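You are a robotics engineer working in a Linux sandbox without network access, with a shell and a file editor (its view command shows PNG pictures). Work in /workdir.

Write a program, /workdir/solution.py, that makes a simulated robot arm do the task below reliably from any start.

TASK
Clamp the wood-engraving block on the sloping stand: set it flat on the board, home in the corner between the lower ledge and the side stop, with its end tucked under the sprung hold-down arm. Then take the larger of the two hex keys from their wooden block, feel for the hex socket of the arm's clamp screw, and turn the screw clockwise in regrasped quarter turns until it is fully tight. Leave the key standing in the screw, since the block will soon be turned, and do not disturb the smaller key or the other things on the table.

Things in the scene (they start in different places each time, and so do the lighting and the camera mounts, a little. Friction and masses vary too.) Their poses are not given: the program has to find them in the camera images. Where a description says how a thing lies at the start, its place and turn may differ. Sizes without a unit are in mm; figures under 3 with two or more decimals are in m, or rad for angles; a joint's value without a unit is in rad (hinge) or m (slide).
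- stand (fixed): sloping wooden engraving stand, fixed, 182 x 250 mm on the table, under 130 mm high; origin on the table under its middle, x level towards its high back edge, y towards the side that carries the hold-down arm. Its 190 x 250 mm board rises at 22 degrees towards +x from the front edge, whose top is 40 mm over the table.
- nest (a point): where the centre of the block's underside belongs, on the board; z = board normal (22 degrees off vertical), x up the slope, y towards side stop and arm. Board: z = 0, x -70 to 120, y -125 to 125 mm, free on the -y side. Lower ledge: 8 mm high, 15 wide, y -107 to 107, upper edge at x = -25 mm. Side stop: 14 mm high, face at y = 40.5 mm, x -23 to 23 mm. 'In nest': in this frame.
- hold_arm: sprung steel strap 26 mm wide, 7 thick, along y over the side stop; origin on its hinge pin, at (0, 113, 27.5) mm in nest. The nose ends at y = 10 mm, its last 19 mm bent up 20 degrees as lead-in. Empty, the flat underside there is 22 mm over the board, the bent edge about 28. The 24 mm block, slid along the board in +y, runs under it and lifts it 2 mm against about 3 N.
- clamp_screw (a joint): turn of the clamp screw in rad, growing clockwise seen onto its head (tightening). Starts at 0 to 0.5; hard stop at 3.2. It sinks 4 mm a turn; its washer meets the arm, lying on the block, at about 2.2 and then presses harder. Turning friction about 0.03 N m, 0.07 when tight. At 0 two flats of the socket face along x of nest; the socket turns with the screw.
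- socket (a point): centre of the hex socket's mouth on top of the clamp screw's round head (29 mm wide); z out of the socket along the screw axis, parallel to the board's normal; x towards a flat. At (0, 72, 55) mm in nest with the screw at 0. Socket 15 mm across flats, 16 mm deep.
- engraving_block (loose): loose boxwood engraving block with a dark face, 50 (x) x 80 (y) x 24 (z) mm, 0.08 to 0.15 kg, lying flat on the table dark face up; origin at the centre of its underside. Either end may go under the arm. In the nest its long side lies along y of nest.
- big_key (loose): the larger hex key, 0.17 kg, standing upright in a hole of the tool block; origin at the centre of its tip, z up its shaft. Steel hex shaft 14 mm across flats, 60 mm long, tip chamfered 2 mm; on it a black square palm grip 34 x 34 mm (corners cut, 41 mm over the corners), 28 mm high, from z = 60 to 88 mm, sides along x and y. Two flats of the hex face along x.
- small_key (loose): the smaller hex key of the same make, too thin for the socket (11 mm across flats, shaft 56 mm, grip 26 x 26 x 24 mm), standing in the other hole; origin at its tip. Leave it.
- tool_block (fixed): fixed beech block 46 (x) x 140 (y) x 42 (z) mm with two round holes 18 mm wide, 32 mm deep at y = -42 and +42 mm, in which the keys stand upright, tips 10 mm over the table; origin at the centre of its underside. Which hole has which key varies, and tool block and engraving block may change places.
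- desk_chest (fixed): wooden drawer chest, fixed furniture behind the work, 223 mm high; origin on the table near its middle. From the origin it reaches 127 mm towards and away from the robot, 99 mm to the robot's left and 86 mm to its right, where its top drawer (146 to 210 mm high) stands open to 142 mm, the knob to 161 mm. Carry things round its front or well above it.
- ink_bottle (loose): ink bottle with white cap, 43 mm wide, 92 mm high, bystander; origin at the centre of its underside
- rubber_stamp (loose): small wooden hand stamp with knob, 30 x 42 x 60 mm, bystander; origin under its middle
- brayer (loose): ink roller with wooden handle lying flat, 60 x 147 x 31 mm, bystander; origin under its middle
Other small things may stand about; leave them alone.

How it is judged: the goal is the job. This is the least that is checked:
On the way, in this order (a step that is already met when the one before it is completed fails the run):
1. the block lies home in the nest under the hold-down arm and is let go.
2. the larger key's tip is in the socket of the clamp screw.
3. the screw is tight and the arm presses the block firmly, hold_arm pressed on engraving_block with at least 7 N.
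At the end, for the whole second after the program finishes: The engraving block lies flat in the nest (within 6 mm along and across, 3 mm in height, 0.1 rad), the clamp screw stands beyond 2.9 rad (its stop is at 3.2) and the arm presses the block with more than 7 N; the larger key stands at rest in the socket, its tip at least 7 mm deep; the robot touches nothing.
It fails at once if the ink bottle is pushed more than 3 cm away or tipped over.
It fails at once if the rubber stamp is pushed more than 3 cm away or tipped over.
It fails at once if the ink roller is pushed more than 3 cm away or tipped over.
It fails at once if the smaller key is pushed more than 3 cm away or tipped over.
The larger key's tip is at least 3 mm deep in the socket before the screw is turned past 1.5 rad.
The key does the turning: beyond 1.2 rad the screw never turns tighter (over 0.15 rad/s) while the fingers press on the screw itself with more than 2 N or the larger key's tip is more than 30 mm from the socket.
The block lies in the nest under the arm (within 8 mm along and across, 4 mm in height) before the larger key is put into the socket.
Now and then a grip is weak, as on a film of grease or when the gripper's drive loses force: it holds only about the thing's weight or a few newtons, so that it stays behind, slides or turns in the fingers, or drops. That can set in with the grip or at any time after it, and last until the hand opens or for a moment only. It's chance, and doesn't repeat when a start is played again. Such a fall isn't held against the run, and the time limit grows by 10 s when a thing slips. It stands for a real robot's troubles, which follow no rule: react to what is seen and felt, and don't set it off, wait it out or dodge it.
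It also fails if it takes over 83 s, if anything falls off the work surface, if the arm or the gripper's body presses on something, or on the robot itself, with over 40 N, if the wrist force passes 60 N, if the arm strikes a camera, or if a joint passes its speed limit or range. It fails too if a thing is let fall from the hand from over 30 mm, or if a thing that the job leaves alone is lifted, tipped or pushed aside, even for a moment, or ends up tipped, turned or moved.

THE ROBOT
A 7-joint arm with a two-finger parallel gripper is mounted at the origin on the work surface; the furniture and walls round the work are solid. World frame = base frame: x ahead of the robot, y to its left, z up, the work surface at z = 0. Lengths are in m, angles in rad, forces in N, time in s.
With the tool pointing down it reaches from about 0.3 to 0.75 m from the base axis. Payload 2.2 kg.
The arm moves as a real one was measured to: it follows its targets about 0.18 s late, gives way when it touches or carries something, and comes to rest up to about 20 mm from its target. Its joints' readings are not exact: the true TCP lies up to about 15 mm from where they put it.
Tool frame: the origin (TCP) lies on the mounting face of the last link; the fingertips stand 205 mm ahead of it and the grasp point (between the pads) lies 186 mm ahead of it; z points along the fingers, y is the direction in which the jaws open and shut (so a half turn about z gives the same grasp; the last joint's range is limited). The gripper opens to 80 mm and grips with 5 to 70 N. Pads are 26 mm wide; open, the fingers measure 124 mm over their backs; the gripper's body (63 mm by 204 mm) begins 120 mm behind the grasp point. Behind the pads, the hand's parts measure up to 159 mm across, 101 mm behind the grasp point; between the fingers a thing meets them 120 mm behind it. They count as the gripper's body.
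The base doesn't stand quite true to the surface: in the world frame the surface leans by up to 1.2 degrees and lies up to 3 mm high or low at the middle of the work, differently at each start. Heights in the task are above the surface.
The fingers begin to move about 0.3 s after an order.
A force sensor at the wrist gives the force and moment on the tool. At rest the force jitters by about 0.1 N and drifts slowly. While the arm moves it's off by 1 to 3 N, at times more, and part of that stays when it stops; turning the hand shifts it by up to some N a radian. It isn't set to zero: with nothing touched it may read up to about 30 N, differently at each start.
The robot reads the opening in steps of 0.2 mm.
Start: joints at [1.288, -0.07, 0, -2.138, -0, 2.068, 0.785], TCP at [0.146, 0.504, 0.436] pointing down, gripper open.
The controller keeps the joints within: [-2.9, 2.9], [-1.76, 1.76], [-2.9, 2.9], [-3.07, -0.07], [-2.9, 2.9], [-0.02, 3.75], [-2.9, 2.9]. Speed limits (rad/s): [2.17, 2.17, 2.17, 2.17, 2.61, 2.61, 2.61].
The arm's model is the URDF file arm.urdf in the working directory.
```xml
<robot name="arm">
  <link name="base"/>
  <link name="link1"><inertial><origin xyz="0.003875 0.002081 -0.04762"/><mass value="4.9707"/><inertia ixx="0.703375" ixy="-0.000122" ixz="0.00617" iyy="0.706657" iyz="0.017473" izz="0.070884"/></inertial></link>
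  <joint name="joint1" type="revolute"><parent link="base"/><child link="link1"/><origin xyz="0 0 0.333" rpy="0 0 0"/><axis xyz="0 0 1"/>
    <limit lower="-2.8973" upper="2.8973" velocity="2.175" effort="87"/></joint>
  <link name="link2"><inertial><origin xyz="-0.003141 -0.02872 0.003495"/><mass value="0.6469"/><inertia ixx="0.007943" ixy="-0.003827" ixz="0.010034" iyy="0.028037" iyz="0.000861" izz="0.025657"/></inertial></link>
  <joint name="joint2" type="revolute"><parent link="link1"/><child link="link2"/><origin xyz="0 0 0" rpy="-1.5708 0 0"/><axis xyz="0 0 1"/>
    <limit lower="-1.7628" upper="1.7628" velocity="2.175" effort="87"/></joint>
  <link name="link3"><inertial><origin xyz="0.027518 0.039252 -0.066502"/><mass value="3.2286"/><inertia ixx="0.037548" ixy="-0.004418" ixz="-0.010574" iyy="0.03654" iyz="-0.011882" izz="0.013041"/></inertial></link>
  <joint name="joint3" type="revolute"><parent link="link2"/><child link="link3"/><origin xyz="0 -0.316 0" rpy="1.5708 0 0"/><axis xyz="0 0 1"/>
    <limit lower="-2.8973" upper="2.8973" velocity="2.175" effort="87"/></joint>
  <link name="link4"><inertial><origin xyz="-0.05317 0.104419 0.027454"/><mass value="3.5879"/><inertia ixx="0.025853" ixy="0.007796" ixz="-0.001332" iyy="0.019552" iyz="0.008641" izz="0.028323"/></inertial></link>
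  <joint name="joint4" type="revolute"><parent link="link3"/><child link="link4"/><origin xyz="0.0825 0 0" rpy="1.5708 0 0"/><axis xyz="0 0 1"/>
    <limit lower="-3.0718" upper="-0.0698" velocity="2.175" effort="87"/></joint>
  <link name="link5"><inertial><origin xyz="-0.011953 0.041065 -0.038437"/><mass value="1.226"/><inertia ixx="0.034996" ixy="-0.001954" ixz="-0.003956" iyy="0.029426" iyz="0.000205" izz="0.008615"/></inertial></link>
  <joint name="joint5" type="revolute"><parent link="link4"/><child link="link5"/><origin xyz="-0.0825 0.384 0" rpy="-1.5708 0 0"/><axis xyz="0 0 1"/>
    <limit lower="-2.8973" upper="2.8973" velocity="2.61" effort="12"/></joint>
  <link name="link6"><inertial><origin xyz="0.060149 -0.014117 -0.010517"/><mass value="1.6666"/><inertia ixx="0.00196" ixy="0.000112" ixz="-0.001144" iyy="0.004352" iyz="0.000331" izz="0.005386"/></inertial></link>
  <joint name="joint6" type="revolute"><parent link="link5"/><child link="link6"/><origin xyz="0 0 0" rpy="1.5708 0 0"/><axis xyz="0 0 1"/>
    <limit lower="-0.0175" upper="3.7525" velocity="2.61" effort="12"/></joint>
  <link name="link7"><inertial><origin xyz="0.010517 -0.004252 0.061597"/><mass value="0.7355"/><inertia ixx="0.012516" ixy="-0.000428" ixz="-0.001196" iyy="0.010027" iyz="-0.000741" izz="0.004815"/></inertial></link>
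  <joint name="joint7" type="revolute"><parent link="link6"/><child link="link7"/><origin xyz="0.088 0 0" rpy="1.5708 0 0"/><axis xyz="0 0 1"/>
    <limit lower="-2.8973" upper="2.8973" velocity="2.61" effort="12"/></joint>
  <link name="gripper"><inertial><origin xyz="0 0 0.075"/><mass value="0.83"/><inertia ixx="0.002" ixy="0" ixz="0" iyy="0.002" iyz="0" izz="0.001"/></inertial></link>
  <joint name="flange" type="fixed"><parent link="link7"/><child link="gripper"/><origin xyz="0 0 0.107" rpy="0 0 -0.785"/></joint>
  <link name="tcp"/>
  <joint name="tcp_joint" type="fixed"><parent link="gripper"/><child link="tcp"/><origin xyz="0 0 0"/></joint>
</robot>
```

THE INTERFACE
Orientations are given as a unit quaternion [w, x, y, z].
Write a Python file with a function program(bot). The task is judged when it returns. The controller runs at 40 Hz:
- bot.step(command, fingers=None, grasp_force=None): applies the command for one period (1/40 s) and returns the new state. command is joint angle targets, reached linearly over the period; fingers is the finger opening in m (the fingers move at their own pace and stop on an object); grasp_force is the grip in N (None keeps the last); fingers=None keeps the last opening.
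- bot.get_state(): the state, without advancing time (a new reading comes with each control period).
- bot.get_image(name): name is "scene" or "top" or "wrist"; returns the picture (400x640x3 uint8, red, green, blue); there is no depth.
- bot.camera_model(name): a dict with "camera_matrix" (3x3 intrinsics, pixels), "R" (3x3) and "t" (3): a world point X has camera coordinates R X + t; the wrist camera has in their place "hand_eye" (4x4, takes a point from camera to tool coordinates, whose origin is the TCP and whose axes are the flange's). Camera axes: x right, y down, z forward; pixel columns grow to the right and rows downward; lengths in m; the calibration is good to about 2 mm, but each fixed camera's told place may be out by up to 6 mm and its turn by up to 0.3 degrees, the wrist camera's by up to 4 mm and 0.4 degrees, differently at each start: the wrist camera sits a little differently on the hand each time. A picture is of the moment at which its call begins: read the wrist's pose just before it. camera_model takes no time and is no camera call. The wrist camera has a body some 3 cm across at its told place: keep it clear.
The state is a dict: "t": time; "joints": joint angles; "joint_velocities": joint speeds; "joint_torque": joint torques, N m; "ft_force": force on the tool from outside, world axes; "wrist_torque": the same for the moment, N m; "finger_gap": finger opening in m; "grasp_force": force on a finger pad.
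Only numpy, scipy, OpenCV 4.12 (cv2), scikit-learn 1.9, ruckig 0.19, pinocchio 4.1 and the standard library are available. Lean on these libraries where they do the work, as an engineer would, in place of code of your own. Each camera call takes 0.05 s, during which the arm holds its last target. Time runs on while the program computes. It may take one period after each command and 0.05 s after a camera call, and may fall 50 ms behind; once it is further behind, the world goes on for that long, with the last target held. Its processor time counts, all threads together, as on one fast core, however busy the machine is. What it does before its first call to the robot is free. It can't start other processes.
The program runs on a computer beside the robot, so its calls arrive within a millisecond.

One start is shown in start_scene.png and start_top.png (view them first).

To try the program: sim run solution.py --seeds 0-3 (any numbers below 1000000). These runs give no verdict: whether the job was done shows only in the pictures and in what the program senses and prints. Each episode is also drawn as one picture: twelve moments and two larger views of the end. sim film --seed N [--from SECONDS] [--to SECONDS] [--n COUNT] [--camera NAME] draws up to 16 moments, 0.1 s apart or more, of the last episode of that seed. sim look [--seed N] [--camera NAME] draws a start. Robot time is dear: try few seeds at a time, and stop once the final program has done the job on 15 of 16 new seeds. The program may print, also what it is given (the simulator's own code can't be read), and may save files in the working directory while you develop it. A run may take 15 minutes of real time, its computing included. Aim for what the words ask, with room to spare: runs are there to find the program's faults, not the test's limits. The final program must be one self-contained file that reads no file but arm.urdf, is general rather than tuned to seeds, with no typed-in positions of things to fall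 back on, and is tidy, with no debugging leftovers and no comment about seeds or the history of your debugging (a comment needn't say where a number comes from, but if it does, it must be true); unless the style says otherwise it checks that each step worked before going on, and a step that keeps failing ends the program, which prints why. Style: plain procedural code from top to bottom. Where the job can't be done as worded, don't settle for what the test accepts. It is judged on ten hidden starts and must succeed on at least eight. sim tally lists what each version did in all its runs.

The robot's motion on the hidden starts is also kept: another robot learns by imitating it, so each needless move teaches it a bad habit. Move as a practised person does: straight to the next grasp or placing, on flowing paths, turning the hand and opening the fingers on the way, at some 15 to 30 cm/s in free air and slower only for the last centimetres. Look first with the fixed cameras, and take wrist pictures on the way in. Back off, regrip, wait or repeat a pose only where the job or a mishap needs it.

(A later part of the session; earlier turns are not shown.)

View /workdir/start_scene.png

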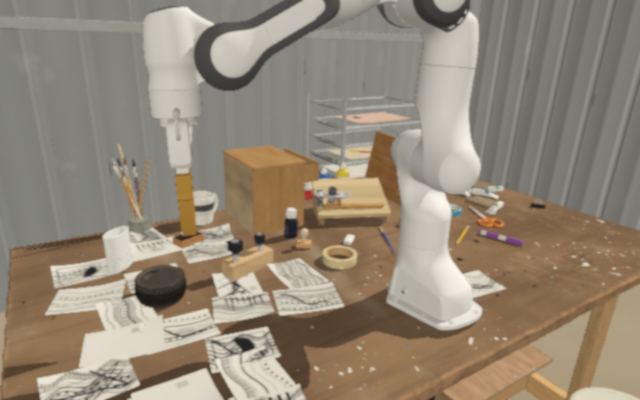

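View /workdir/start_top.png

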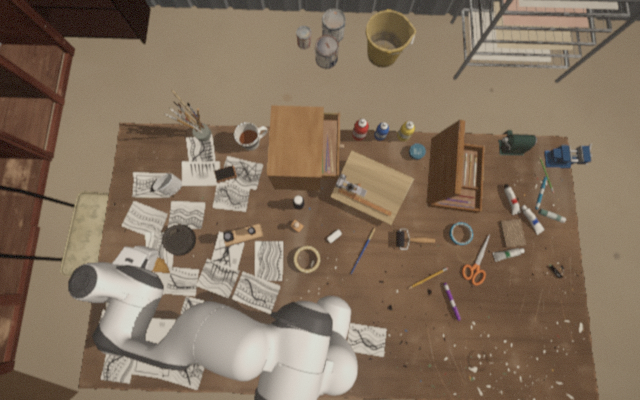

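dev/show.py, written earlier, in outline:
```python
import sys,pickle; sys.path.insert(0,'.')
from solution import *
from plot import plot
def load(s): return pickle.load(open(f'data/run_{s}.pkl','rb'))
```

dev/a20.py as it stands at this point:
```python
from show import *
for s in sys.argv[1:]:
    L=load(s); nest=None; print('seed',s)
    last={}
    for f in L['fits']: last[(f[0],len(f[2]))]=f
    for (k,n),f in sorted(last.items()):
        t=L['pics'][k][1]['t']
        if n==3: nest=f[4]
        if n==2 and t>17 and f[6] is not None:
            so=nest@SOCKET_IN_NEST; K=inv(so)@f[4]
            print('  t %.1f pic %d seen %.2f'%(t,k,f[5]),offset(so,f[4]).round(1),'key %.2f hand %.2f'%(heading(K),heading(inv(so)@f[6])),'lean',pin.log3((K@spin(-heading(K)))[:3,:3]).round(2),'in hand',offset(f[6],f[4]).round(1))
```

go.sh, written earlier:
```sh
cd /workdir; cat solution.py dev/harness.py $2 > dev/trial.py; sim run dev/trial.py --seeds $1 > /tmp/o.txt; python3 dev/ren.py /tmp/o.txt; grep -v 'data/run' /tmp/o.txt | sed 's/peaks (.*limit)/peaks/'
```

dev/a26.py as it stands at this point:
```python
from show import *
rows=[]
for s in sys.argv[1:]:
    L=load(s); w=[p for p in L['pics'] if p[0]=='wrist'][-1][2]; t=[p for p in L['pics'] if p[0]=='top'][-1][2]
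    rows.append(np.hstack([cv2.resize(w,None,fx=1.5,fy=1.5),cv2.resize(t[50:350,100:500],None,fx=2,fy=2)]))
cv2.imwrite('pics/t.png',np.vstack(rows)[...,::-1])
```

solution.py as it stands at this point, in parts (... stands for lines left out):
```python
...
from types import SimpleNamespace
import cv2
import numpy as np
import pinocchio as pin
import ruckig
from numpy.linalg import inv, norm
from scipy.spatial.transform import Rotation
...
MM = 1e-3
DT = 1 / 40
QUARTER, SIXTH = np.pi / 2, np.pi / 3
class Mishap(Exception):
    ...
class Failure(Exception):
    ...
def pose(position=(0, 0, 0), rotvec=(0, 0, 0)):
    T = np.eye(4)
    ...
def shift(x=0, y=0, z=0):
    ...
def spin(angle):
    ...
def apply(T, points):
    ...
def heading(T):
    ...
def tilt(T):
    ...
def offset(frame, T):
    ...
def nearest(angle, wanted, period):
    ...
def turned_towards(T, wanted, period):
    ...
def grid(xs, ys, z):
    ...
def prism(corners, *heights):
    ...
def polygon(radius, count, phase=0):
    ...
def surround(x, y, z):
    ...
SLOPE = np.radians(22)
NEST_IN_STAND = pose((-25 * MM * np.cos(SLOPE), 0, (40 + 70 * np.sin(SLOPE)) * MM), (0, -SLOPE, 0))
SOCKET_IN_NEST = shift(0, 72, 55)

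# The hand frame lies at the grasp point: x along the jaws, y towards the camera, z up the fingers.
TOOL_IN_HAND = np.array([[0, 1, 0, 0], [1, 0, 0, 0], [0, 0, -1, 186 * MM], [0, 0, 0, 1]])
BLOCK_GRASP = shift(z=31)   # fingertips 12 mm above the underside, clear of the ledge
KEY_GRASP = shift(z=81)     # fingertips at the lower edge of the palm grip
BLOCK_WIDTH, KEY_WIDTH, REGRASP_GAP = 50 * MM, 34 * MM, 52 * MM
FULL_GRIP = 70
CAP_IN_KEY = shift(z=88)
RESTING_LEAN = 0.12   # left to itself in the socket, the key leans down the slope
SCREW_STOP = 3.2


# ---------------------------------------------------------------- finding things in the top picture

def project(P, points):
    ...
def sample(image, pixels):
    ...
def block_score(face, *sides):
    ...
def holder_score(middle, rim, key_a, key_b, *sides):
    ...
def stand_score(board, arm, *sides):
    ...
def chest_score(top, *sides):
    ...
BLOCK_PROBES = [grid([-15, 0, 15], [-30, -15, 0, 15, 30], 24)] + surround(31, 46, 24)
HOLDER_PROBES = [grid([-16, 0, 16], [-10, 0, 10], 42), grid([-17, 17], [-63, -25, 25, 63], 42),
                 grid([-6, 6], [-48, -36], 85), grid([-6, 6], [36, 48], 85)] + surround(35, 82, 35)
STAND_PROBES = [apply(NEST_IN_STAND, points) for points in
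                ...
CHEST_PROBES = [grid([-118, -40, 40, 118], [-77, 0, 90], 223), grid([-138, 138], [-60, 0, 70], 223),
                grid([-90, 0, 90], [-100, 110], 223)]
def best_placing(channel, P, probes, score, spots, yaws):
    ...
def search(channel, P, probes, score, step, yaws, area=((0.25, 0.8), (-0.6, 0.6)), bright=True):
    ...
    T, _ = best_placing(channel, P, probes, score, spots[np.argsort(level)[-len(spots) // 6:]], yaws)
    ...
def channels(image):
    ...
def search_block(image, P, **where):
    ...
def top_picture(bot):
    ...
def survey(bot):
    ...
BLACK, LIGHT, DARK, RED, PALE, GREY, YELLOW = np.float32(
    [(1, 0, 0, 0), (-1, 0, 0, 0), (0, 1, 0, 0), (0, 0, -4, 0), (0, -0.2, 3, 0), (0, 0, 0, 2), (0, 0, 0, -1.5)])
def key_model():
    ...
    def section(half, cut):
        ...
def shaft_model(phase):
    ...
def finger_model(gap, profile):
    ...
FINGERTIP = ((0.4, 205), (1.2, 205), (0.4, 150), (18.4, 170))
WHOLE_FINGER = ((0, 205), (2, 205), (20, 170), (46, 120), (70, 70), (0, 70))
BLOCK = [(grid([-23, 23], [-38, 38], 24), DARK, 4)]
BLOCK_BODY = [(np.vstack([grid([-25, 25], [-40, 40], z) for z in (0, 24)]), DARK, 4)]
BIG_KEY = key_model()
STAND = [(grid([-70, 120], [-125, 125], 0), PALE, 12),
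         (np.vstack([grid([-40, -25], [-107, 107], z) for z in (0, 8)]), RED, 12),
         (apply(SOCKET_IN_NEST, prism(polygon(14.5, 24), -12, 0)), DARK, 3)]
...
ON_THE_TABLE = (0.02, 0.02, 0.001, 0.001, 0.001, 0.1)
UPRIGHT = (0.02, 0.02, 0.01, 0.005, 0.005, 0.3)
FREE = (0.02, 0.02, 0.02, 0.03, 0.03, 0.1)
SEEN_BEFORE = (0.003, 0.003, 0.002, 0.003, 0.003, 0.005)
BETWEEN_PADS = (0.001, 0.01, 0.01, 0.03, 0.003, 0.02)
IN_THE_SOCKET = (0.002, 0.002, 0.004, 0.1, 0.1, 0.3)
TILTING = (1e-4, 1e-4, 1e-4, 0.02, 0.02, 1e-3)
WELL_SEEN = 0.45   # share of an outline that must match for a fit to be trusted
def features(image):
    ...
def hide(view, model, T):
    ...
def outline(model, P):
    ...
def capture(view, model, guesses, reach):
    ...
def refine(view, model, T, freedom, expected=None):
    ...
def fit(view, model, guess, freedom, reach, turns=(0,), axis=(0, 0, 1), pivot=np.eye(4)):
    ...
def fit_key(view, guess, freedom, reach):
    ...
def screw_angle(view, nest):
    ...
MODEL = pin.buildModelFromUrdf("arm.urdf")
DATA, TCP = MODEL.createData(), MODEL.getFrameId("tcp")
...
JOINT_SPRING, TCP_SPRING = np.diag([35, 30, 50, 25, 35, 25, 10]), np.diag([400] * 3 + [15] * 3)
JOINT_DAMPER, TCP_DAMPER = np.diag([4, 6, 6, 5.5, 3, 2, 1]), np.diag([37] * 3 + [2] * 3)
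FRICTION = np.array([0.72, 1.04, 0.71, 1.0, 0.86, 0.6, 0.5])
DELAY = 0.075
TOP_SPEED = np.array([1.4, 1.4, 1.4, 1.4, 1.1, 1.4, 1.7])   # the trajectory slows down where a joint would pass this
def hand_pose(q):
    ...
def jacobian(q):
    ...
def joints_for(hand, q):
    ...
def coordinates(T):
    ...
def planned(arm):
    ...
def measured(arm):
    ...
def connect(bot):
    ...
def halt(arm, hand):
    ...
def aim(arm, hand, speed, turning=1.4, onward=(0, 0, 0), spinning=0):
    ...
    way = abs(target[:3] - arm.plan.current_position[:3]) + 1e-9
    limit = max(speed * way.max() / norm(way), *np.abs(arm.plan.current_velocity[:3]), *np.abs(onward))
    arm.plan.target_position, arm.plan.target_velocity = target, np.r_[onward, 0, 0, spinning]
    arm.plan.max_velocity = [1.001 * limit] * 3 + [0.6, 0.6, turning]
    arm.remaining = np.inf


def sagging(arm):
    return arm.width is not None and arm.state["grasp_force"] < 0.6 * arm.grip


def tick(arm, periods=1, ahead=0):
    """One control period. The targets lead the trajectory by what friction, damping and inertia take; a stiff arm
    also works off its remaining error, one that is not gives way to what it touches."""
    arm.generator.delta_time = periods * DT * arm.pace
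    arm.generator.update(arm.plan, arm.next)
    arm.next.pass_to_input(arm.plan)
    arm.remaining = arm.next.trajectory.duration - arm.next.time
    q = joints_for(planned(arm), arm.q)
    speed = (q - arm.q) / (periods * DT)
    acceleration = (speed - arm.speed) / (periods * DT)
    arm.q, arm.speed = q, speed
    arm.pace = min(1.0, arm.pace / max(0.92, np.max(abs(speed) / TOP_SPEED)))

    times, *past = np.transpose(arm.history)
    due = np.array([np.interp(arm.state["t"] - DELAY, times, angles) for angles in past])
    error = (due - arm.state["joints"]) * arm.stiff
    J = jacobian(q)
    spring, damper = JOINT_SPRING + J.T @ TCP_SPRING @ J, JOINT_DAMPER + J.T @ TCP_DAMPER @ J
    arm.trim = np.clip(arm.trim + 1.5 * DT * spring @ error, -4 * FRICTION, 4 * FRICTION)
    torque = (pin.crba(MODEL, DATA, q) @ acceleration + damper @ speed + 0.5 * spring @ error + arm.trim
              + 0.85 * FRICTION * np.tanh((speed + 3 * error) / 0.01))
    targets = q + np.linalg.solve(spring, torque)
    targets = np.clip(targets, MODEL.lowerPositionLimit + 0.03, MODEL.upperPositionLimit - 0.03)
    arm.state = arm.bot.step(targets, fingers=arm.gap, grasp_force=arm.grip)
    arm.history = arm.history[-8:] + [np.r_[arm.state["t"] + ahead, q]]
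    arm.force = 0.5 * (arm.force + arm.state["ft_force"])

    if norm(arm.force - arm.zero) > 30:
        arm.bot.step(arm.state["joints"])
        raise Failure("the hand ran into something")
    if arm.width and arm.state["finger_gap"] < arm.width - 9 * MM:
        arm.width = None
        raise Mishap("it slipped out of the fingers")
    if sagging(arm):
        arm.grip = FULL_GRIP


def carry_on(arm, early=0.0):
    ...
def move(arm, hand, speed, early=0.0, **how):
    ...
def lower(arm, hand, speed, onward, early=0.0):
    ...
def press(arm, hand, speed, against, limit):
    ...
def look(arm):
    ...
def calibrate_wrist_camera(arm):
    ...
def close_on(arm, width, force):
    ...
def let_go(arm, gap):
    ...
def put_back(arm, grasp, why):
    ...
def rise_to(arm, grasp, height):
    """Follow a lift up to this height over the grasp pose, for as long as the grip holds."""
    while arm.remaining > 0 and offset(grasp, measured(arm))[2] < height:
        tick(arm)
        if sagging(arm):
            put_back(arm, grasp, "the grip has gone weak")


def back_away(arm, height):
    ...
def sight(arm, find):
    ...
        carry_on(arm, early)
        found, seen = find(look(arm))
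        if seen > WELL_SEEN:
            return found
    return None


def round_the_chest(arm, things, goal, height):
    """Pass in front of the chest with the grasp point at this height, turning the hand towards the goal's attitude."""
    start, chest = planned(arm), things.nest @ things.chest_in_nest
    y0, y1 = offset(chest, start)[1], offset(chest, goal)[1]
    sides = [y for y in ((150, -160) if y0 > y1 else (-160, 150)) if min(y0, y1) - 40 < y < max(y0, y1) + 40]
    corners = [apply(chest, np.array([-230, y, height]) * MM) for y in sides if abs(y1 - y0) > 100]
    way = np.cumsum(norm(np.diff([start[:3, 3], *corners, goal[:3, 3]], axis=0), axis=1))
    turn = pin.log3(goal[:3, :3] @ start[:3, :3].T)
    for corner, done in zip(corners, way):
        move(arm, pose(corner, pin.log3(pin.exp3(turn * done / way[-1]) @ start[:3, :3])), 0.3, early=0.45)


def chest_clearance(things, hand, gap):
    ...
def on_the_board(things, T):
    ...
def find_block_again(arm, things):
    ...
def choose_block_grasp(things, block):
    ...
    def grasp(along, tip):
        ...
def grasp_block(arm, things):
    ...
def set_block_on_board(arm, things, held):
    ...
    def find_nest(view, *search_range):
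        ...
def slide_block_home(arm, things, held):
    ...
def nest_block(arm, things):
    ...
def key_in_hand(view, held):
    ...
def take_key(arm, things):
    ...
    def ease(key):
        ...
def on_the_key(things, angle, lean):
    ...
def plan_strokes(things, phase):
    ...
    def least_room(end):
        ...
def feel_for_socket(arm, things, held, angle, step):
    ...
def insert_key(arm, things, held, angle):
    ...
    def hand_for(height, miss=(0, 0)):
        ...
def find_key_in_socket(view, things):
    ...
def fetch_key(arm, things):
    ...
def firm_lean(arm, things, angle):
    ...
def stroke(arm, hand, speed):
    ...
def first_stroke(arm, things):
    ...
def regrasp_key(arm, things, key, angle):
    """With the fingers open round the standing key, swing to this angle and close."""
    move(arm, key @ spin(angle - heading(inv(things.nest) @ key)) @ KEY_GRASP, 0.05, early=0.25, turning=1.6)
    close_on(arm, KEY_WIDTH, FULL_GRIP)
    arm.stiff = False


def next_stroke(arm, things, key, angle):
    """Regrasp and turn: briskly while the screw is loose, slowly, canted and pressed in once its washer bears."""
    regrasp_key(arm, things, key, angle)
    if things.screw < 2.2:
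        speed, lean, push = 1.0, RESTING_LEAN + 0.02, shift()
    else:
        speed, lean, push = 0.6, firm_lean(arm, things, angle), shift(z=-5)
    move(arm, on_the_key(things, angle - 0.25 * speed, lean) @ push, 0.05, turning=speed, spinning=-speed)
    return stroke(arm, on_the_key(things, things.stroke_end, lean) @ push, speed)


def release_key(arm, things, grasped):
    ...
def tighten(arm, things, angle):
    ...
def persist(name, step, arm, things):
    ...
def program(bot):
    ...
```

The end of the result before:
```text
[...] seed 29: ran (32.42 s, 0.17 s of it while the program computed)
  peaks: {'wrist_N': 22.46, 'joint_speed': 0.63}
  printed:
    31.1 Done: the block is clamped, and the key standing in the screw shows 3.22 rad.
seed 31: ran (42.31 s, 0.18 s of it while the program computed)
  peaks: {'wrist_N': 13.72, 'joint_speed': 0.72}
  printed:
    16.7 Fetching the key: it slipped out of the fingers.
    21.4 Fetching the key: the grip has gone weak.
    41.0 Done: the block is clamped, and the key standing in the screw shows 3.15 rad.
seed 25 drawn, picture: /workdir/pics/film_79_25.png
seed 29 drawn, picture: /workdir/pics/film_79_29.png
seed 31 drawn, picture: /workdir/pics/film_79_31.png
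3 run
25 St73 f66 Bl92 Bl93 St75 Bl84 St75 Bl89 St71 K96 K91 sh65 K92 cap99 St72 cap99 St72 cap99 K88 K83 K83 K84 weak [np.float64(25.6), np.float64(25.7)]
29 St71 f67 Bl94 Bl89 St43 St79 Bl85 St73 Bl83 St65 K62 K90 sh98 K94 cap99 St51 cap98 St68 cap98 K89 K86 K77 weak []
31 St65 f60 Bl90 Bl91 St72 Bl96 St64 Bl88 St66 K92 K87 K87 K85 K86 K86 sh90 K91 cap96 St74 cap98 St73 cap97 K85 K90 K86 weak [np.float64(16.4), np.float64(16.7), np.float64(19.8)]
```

```bash
cd /workdir && python3 dev/show.py 31 0 28; cp pics/p.png pics/p44.png; python3 dev/show.py 29 0 33; python3 dev/show.py 25 0 4 >/dev/null; python3 - <<'E'
import sys; sys.path.insert(0,'dev')
from show import *
for s in (25,29,31):
    L=load(s); F=np.array([x[1]['ft_force'] for x in L['steps']]); t=np.array([x[1]['t'] for x in L['steps']]); f=norm(F-F[0],axis=1)
    print(s,' '.join('%d:%.0f'%(k,f[(t>=k)&(t<k+1)].max()) for k in range(int(t[-1]))))
E
```

View /workdir/pics/p44.png

```text
25 0:3 1:3 2:3 3:1 4:3 5:2 6:3 7:3 8:4 9:6 10:7 11:3 12:2 13:2 14:2 15:3 16:4 17:4 18:3 19:2 20:9 21:7 22:6 23:2 24:3 25:6 26:2 27:1 28:13 29:8 30:1 31:1 32:6 33:12 34:2
29 0:3 1:4 2:6 3:5 4:6 5:7 6:3 7:2 8:4 9:6 10:5 11:4 12:3 13:3 14:2 15:4 16:3 17:2 18:2 19:12 20:8 21:8 22:6 23:5 24:7 25:7 26:6 27:3 28:24 29:23 30:4
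31 0:2 1:2 2:3 3:3 4:4 5:4 6:3 7:3 8:4 9:7 10:7 11:3 12:3 13:3 14:3 15:3 16:3 17:3 18:3 19:4 20:3 21:3 22:3 23:2 24:4 25:3 26:4 27:4 28:9 29:10 30:7 31:4 32:3 33:5 34:6 35:3 36:2 37:4 38:11 39:15 40:3
```

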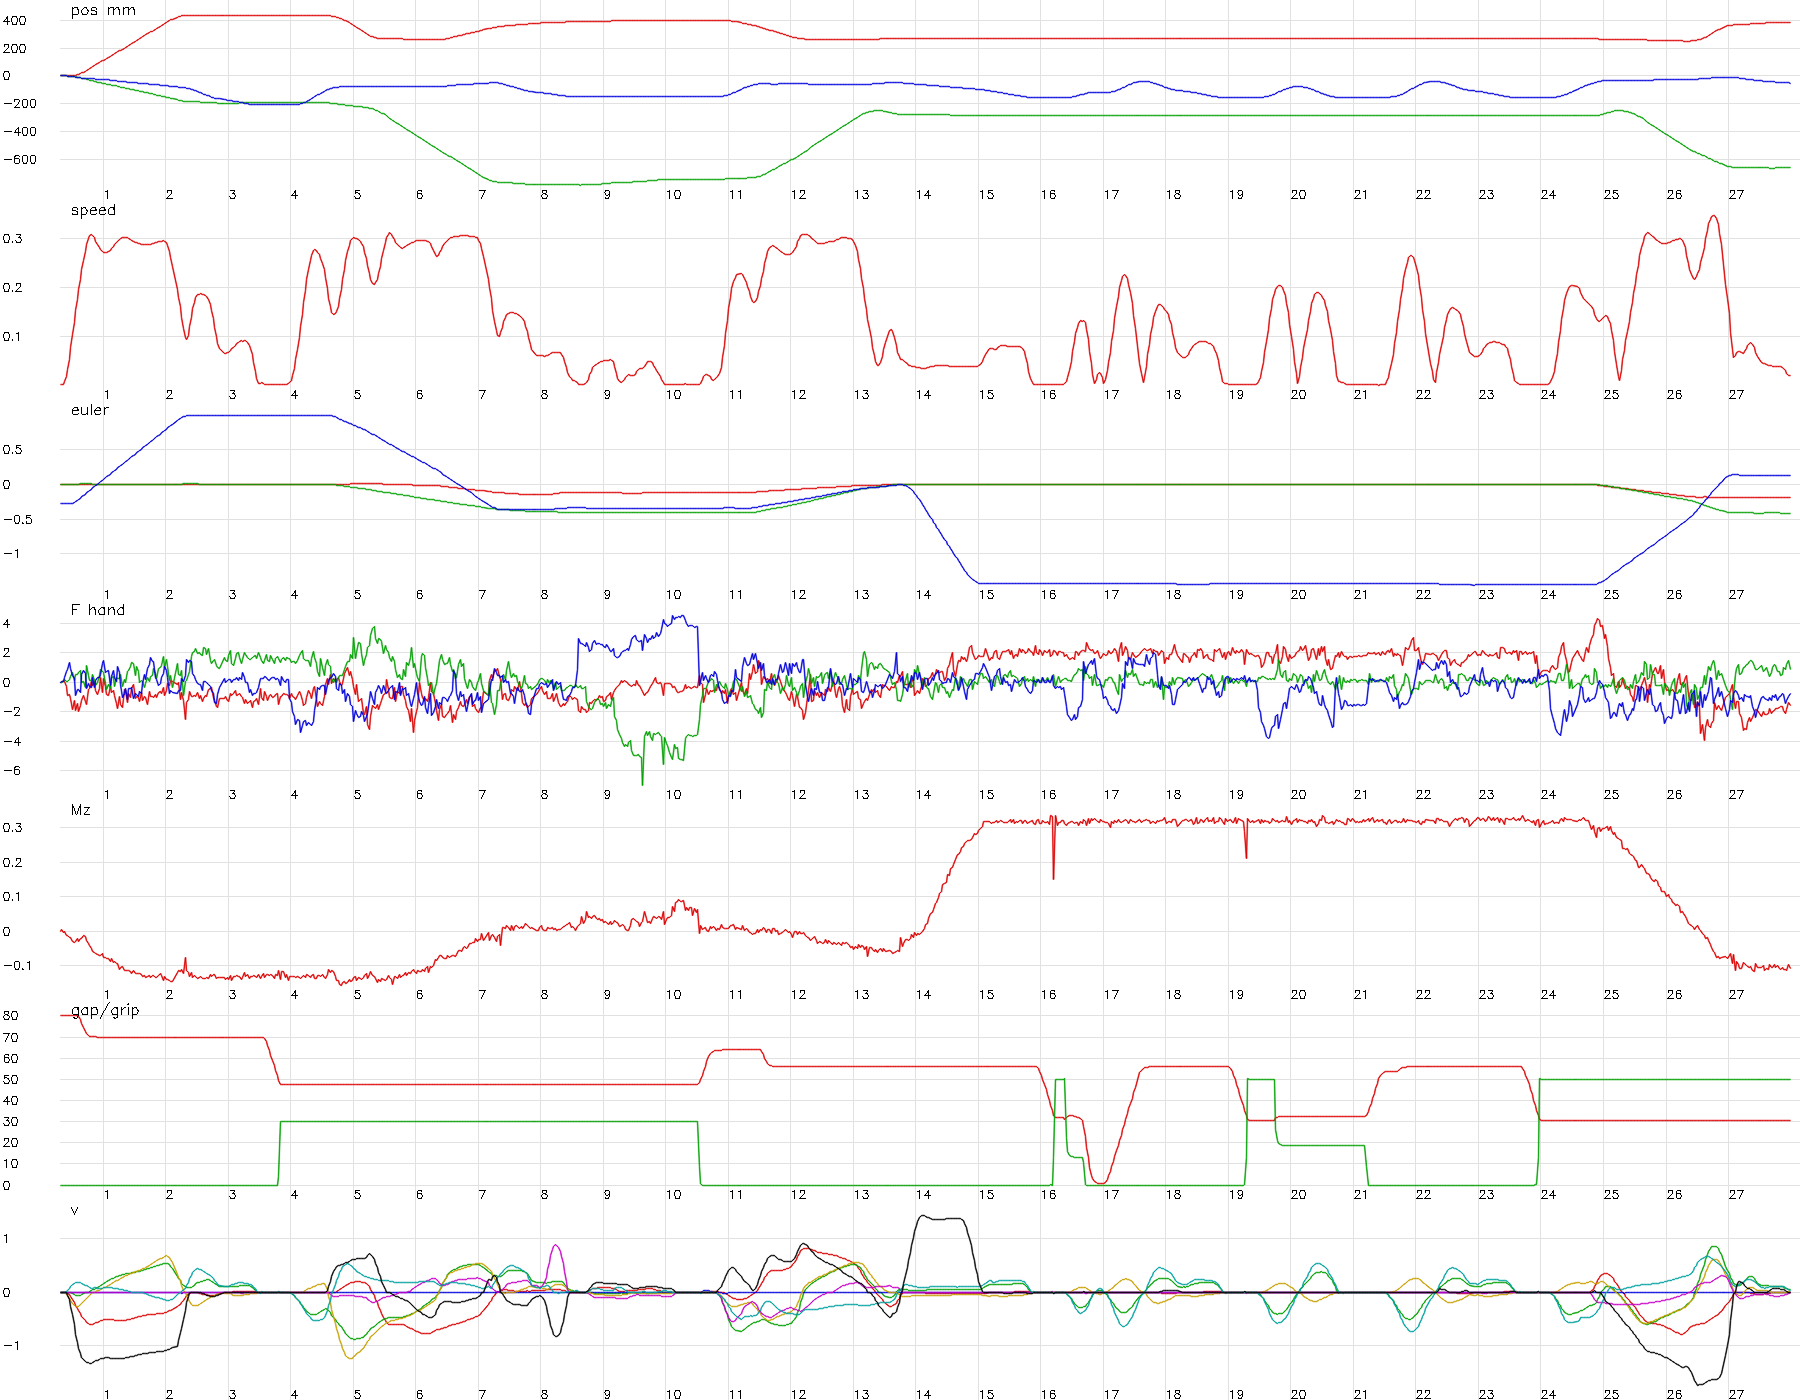

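```bash
cd /workdir && python3 dev/a20.py 29 25 | cut -c1-130; python3 dev/show.py 29 24 33
```

View /workdir/pics/p.png

```text
seed 29
  t 21.6 pic 14 seen 0.89 [  0.    0.8 -15.7] key -0.88 hand -1.08 lean [ 0.01 -0.13  0.  ] in hand [  0.9   0.3 -78.8]
  t 25.9 pic 15 seen 0.86 [ -0.8   2.2 -15.9] key -0.74 hand -1.08 lean [-0.02 -0.13  0.  ] in hand [ -0.1   1.1 -80.7]
  t 30.1 pic 16 seen 0.77 [ -2.3   1.4 -16.3] key 0.45 hand 0.01 lean [ 0.02 -0.13 -0.  ] in hand [ -3.2  -1.9 -83. ]
seed 25
  t 22.7 pic 13 seen 0.88 [  0.2   0.6 -16.9] key -0.74 hand -0.93 lean [-0.01 -0.11  0.  ] in hand [ -0.4   1.  -79.3]
  t 26.8 pic 14 seen 0.83 [ -0.1   2.3 -17. ] key -0.21 hand -0.68 lean [-0.02 -0.12  0.  ] in hand [ -1.9  -0.9 -81.4]
  t 30.1 pic 15 seen 0.83 [ -1.6   4.  -16.8] key -0.53 hand -0.93 lean [-0.02 -0.12  0.  ] in hand [ -3.5  -2.7 -81.9]
  t 34.1 pic 16 seen 0.84 [ -1.5   3.7 -18.1] key 0.98 hand 0.54 lean [ 0.02 -0.12 -0.  ] in hand [ -2.4  -0.4 -82.8]
```

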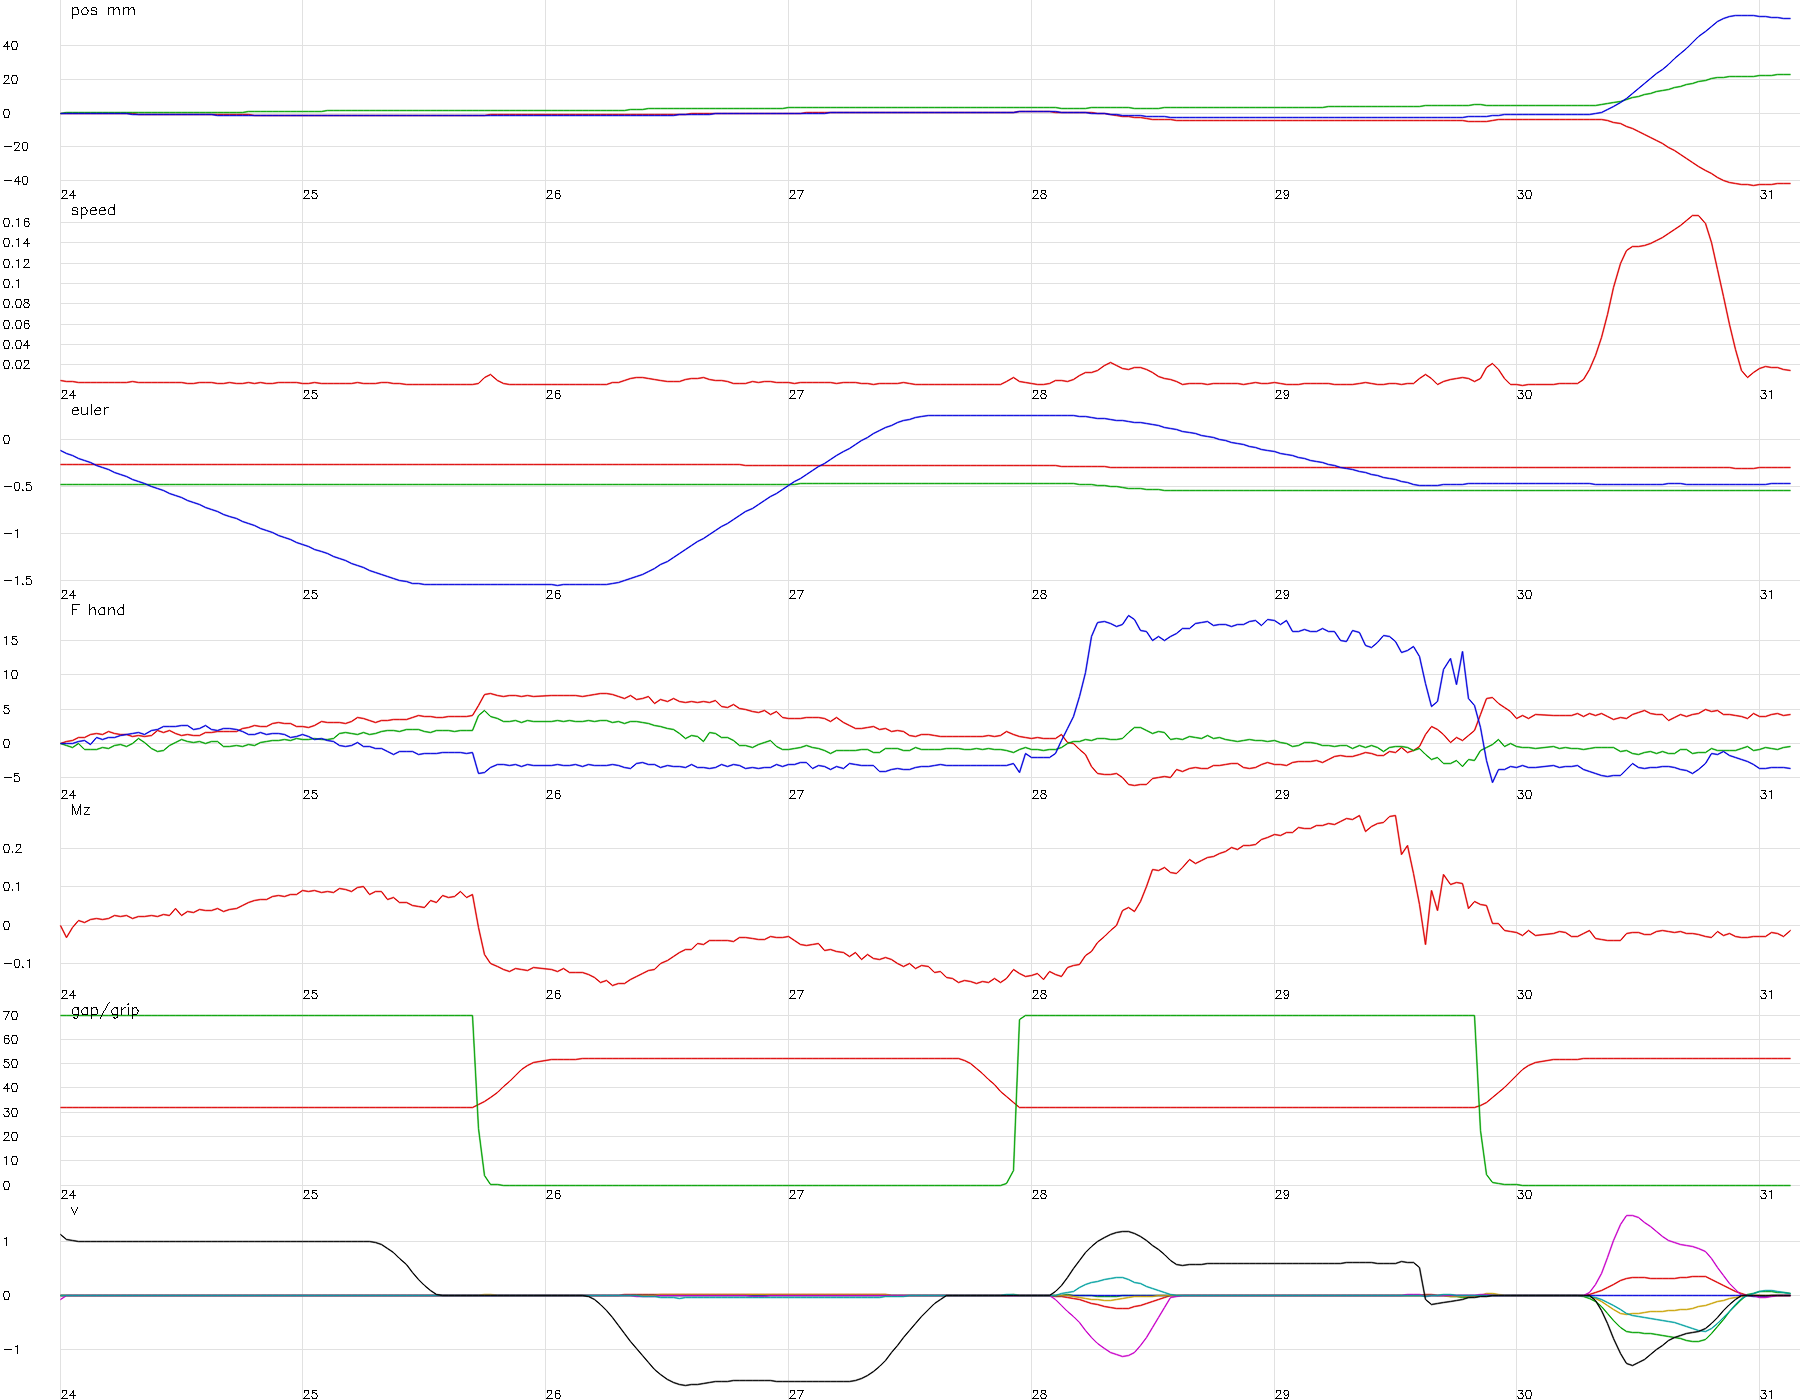

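```bash
cd /workdir && python3 - <<'E'
s=open('solution.py').read()
def rep(a,b):
    global s
    assert s.count(a)==1,(s.count(a),a)
    s=s.replace(a,b)
rep('''    if sagging(arm):
        arm.grip = FULL_GRIP
''','')
rep('''def sagging(arm):
    return arm.width is not None and arm.state["grasp_force"] < 0.6 * arm.grip


''','')
rep("        if sagging(arm):\n",'''        if arm.state["grasp_force"] < 0.6 * arm.grip:\n''')
rep("FULL_GRIP = 70\n","")
rep("KEY_WIDTH, FULL_GRIP)","KEY_WIDTH, 70)")
rep("arm.zero) > 30:","arm.zero) > 36:")
rep('''        speed, lean, push = 1.0, RESTING_LEAN + 0.02, shift()
    else:
        speed, lean, push = 0.6, firm_lean(arm, things, angle), shift(z=-5)
''','''        speed, lean, deeper = 1.0, RESTING_LEAN + 0.02, 1
    else:
        speed, lean, deeper = 0.6, firm_lean(arm, things, angle), 3
    push = shift(z=offset(on_the_key(things, angle, RESTING_LEAN), key @ KEY_GRASP)[2] - deeper)
''')
rep('''    sides = [y for y in ((150, -160) if y0 > y1 else (-160, 150)) if min(y0, y1) - 40 < y < max(y0, y1) + 40]
    corners = [apply(chest, np.array([-230, y, height]) * MM) for y in sides if abs(y1 - y0) > 100]
''','''    sides = np.clip((150, -160) if y0 > y1 else (-160, 150), min(y0, y1), max(y0, y1))
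    corners = [apply(chest, np.array([-230, y, height]) * MM) for y in sides if abs(y1 - y0) > 100]
    corners = [corner for corner in corners if min(norm(corner[:2] - end[:2, 3]) for end in (start, goal)) > 60 * MM]
''')
open('solution.py','w').write(s)
E
awk 'length>120{print FILENAME": "FNR": "length}' solution.py; python3 -m pyflakes solution.py; grep -n "def round_the_chest" -A14 solution.py; bash dev/go.sh 1,5,28; cat > dev/a27.py <<'E'
from show import *
im=np.full((900,600*(len(sys.argv)-1),3),255,np.uint8)
for i,s in enumerate(sys.argv[1:]):
    L=load(s); F=np.array([x[1]['ft_force'] for x in L['steps']]); t=np.array([x[1]['t'] for x in L['steps']]); f=norm(F-F[0],axis=1)
    print(s,' '.join('%d:%.0f'%(k,f[(t>=k)&(t<k+1)].max()) for k in range(int(t[-1]))))
    for x in L['steps']:
        p=hand_pose(x[1]['joints'])[:3,3]; u=int(i*600+330-p[1]*600); c=(0,0,255) if x[1]['grasp_force']>5 else (200,0,0)
        cv2.circle(im,(u,int(520-p[0]*600)),1,c,-1); cv2.circle(im,(u,int(800-p[2]*600)),1,c,-1)
cv2.imwrite('pics/t.png',im)
E
python3 dev/a27.py 1 5 28
```

View /workdir/pics/t.png

```text
567:def round_the_chest(arm, things, goal, height):
568-    """Pass in front of the chest with the grasp point at this height, turning the hand towards the goal's attitude."""
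569-    start, chest = planned(arm), things.nest @ things.chest_in_nest
570-    y0, y1 = offset(chest, start)[1], offset(chest, goal)[1]
571-    sides = np.clip((150, -160) if y0 > y1 else (-160, 150), min(y0, y1), max(y0, y1))
572-    corners = [apply(chest, np.array([-230, y, height]) * MM) for y in sides if abs(y1 - y0) > 100]
573-    corners = [corner for corner in corners if min(norm(corner[:2] - end[:2, 3]) for end in (start, goal)) > 60 * MM]
574-    way = np.cumsum(norm(np.diff([start[:3, 3], *corners, goal[:3, 3]], axis=0), axis=1))
575-    turn = pin.log3(goal[:3, :3] @ start[:3, :3].T)
576-    for corner, done in zip(corners, way):
577-        move(arm, pose(corner, pin.log3(pin.exp3(turn * done / way[-1]) @ start[:3, :3])), 0.3, early=0.45)
578-
579-
580-def chest_clearance(things, hand, gap):
581-    """Distance in millimetres from the fingers and the gripper's body to the chest and its drawer; negative inside."""
seed 1: ran (32.87 s, 0.25 s of it while the program computed)
  peaks: {'wrist_N': 11.22, 'joint_speed': 0.65}
  printed:
    31.6 Done: the block is clamped, and the key standing in the screw shows 3.22 rad.
seed 5: ran (38.48 s, 0.21 s of it while the program computed)
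  peaks: {'wrist_N': 7.72, 'joint_speed': 0.8}
  printed:
    14.5 Fetching the key: it slipped out of the fingers.
    37.2 Done: the block is clamped, and the key standing in the screw shows 3.16 rad.
seed 28: ran (35.45 s, 0.2 s of it while the program computed)
  peaks: {'wrist_N': 9.03, 'joint_speed': 0.75}
  printed:
    34.1 Done: the block is clamped, and the key standing in the screw shows 3.12 rad.
seed 1 drawn, picture: /workdir/pics/film_82_1.png
seed 5 drawn, picture: /workdir/pics/film_82_5.png
seed 28 drawn, picture: /workdir/pics/film_82_28.png
3 run
1 0:2 1:3 2:5 3:3 4:6 5:4 6:3 7:2 8:12 9:5 10:5 11:3 12:3 13:4 14:2 15:4 16:3 17:4 18:2 19:5 20:6 21:6 22:3 23:8 24:8 25:6 26:4 27:4 28:14 29:11 30:10
5 0:2 1:4 2:2 3:3 4:3 5:4 6:3 7:7 8:5 9:5 10:3 11:3 12:3 13:1 14:5 15:2 16:2 17:3 18:3 19:4 20:3 21:3 22:9 23:7 24:2 25:3 26:9 27:8 28:3 29:3 30:4 31:3 32:3 33:2 34:7 35:7 36:3
28 0:3 1:3 2:2 3:2 4:4 5:4 6:3 7:2 8:13 9:6 10:6 11:3 12:2 13:4 14:2 15:4 16:4 17:4 18:2 19:13 20:11 21:4 22:2 23:4 24:3 25:3 26:2 27:1 28:10 29:10 30:7 31:6 32:10 33:3
```

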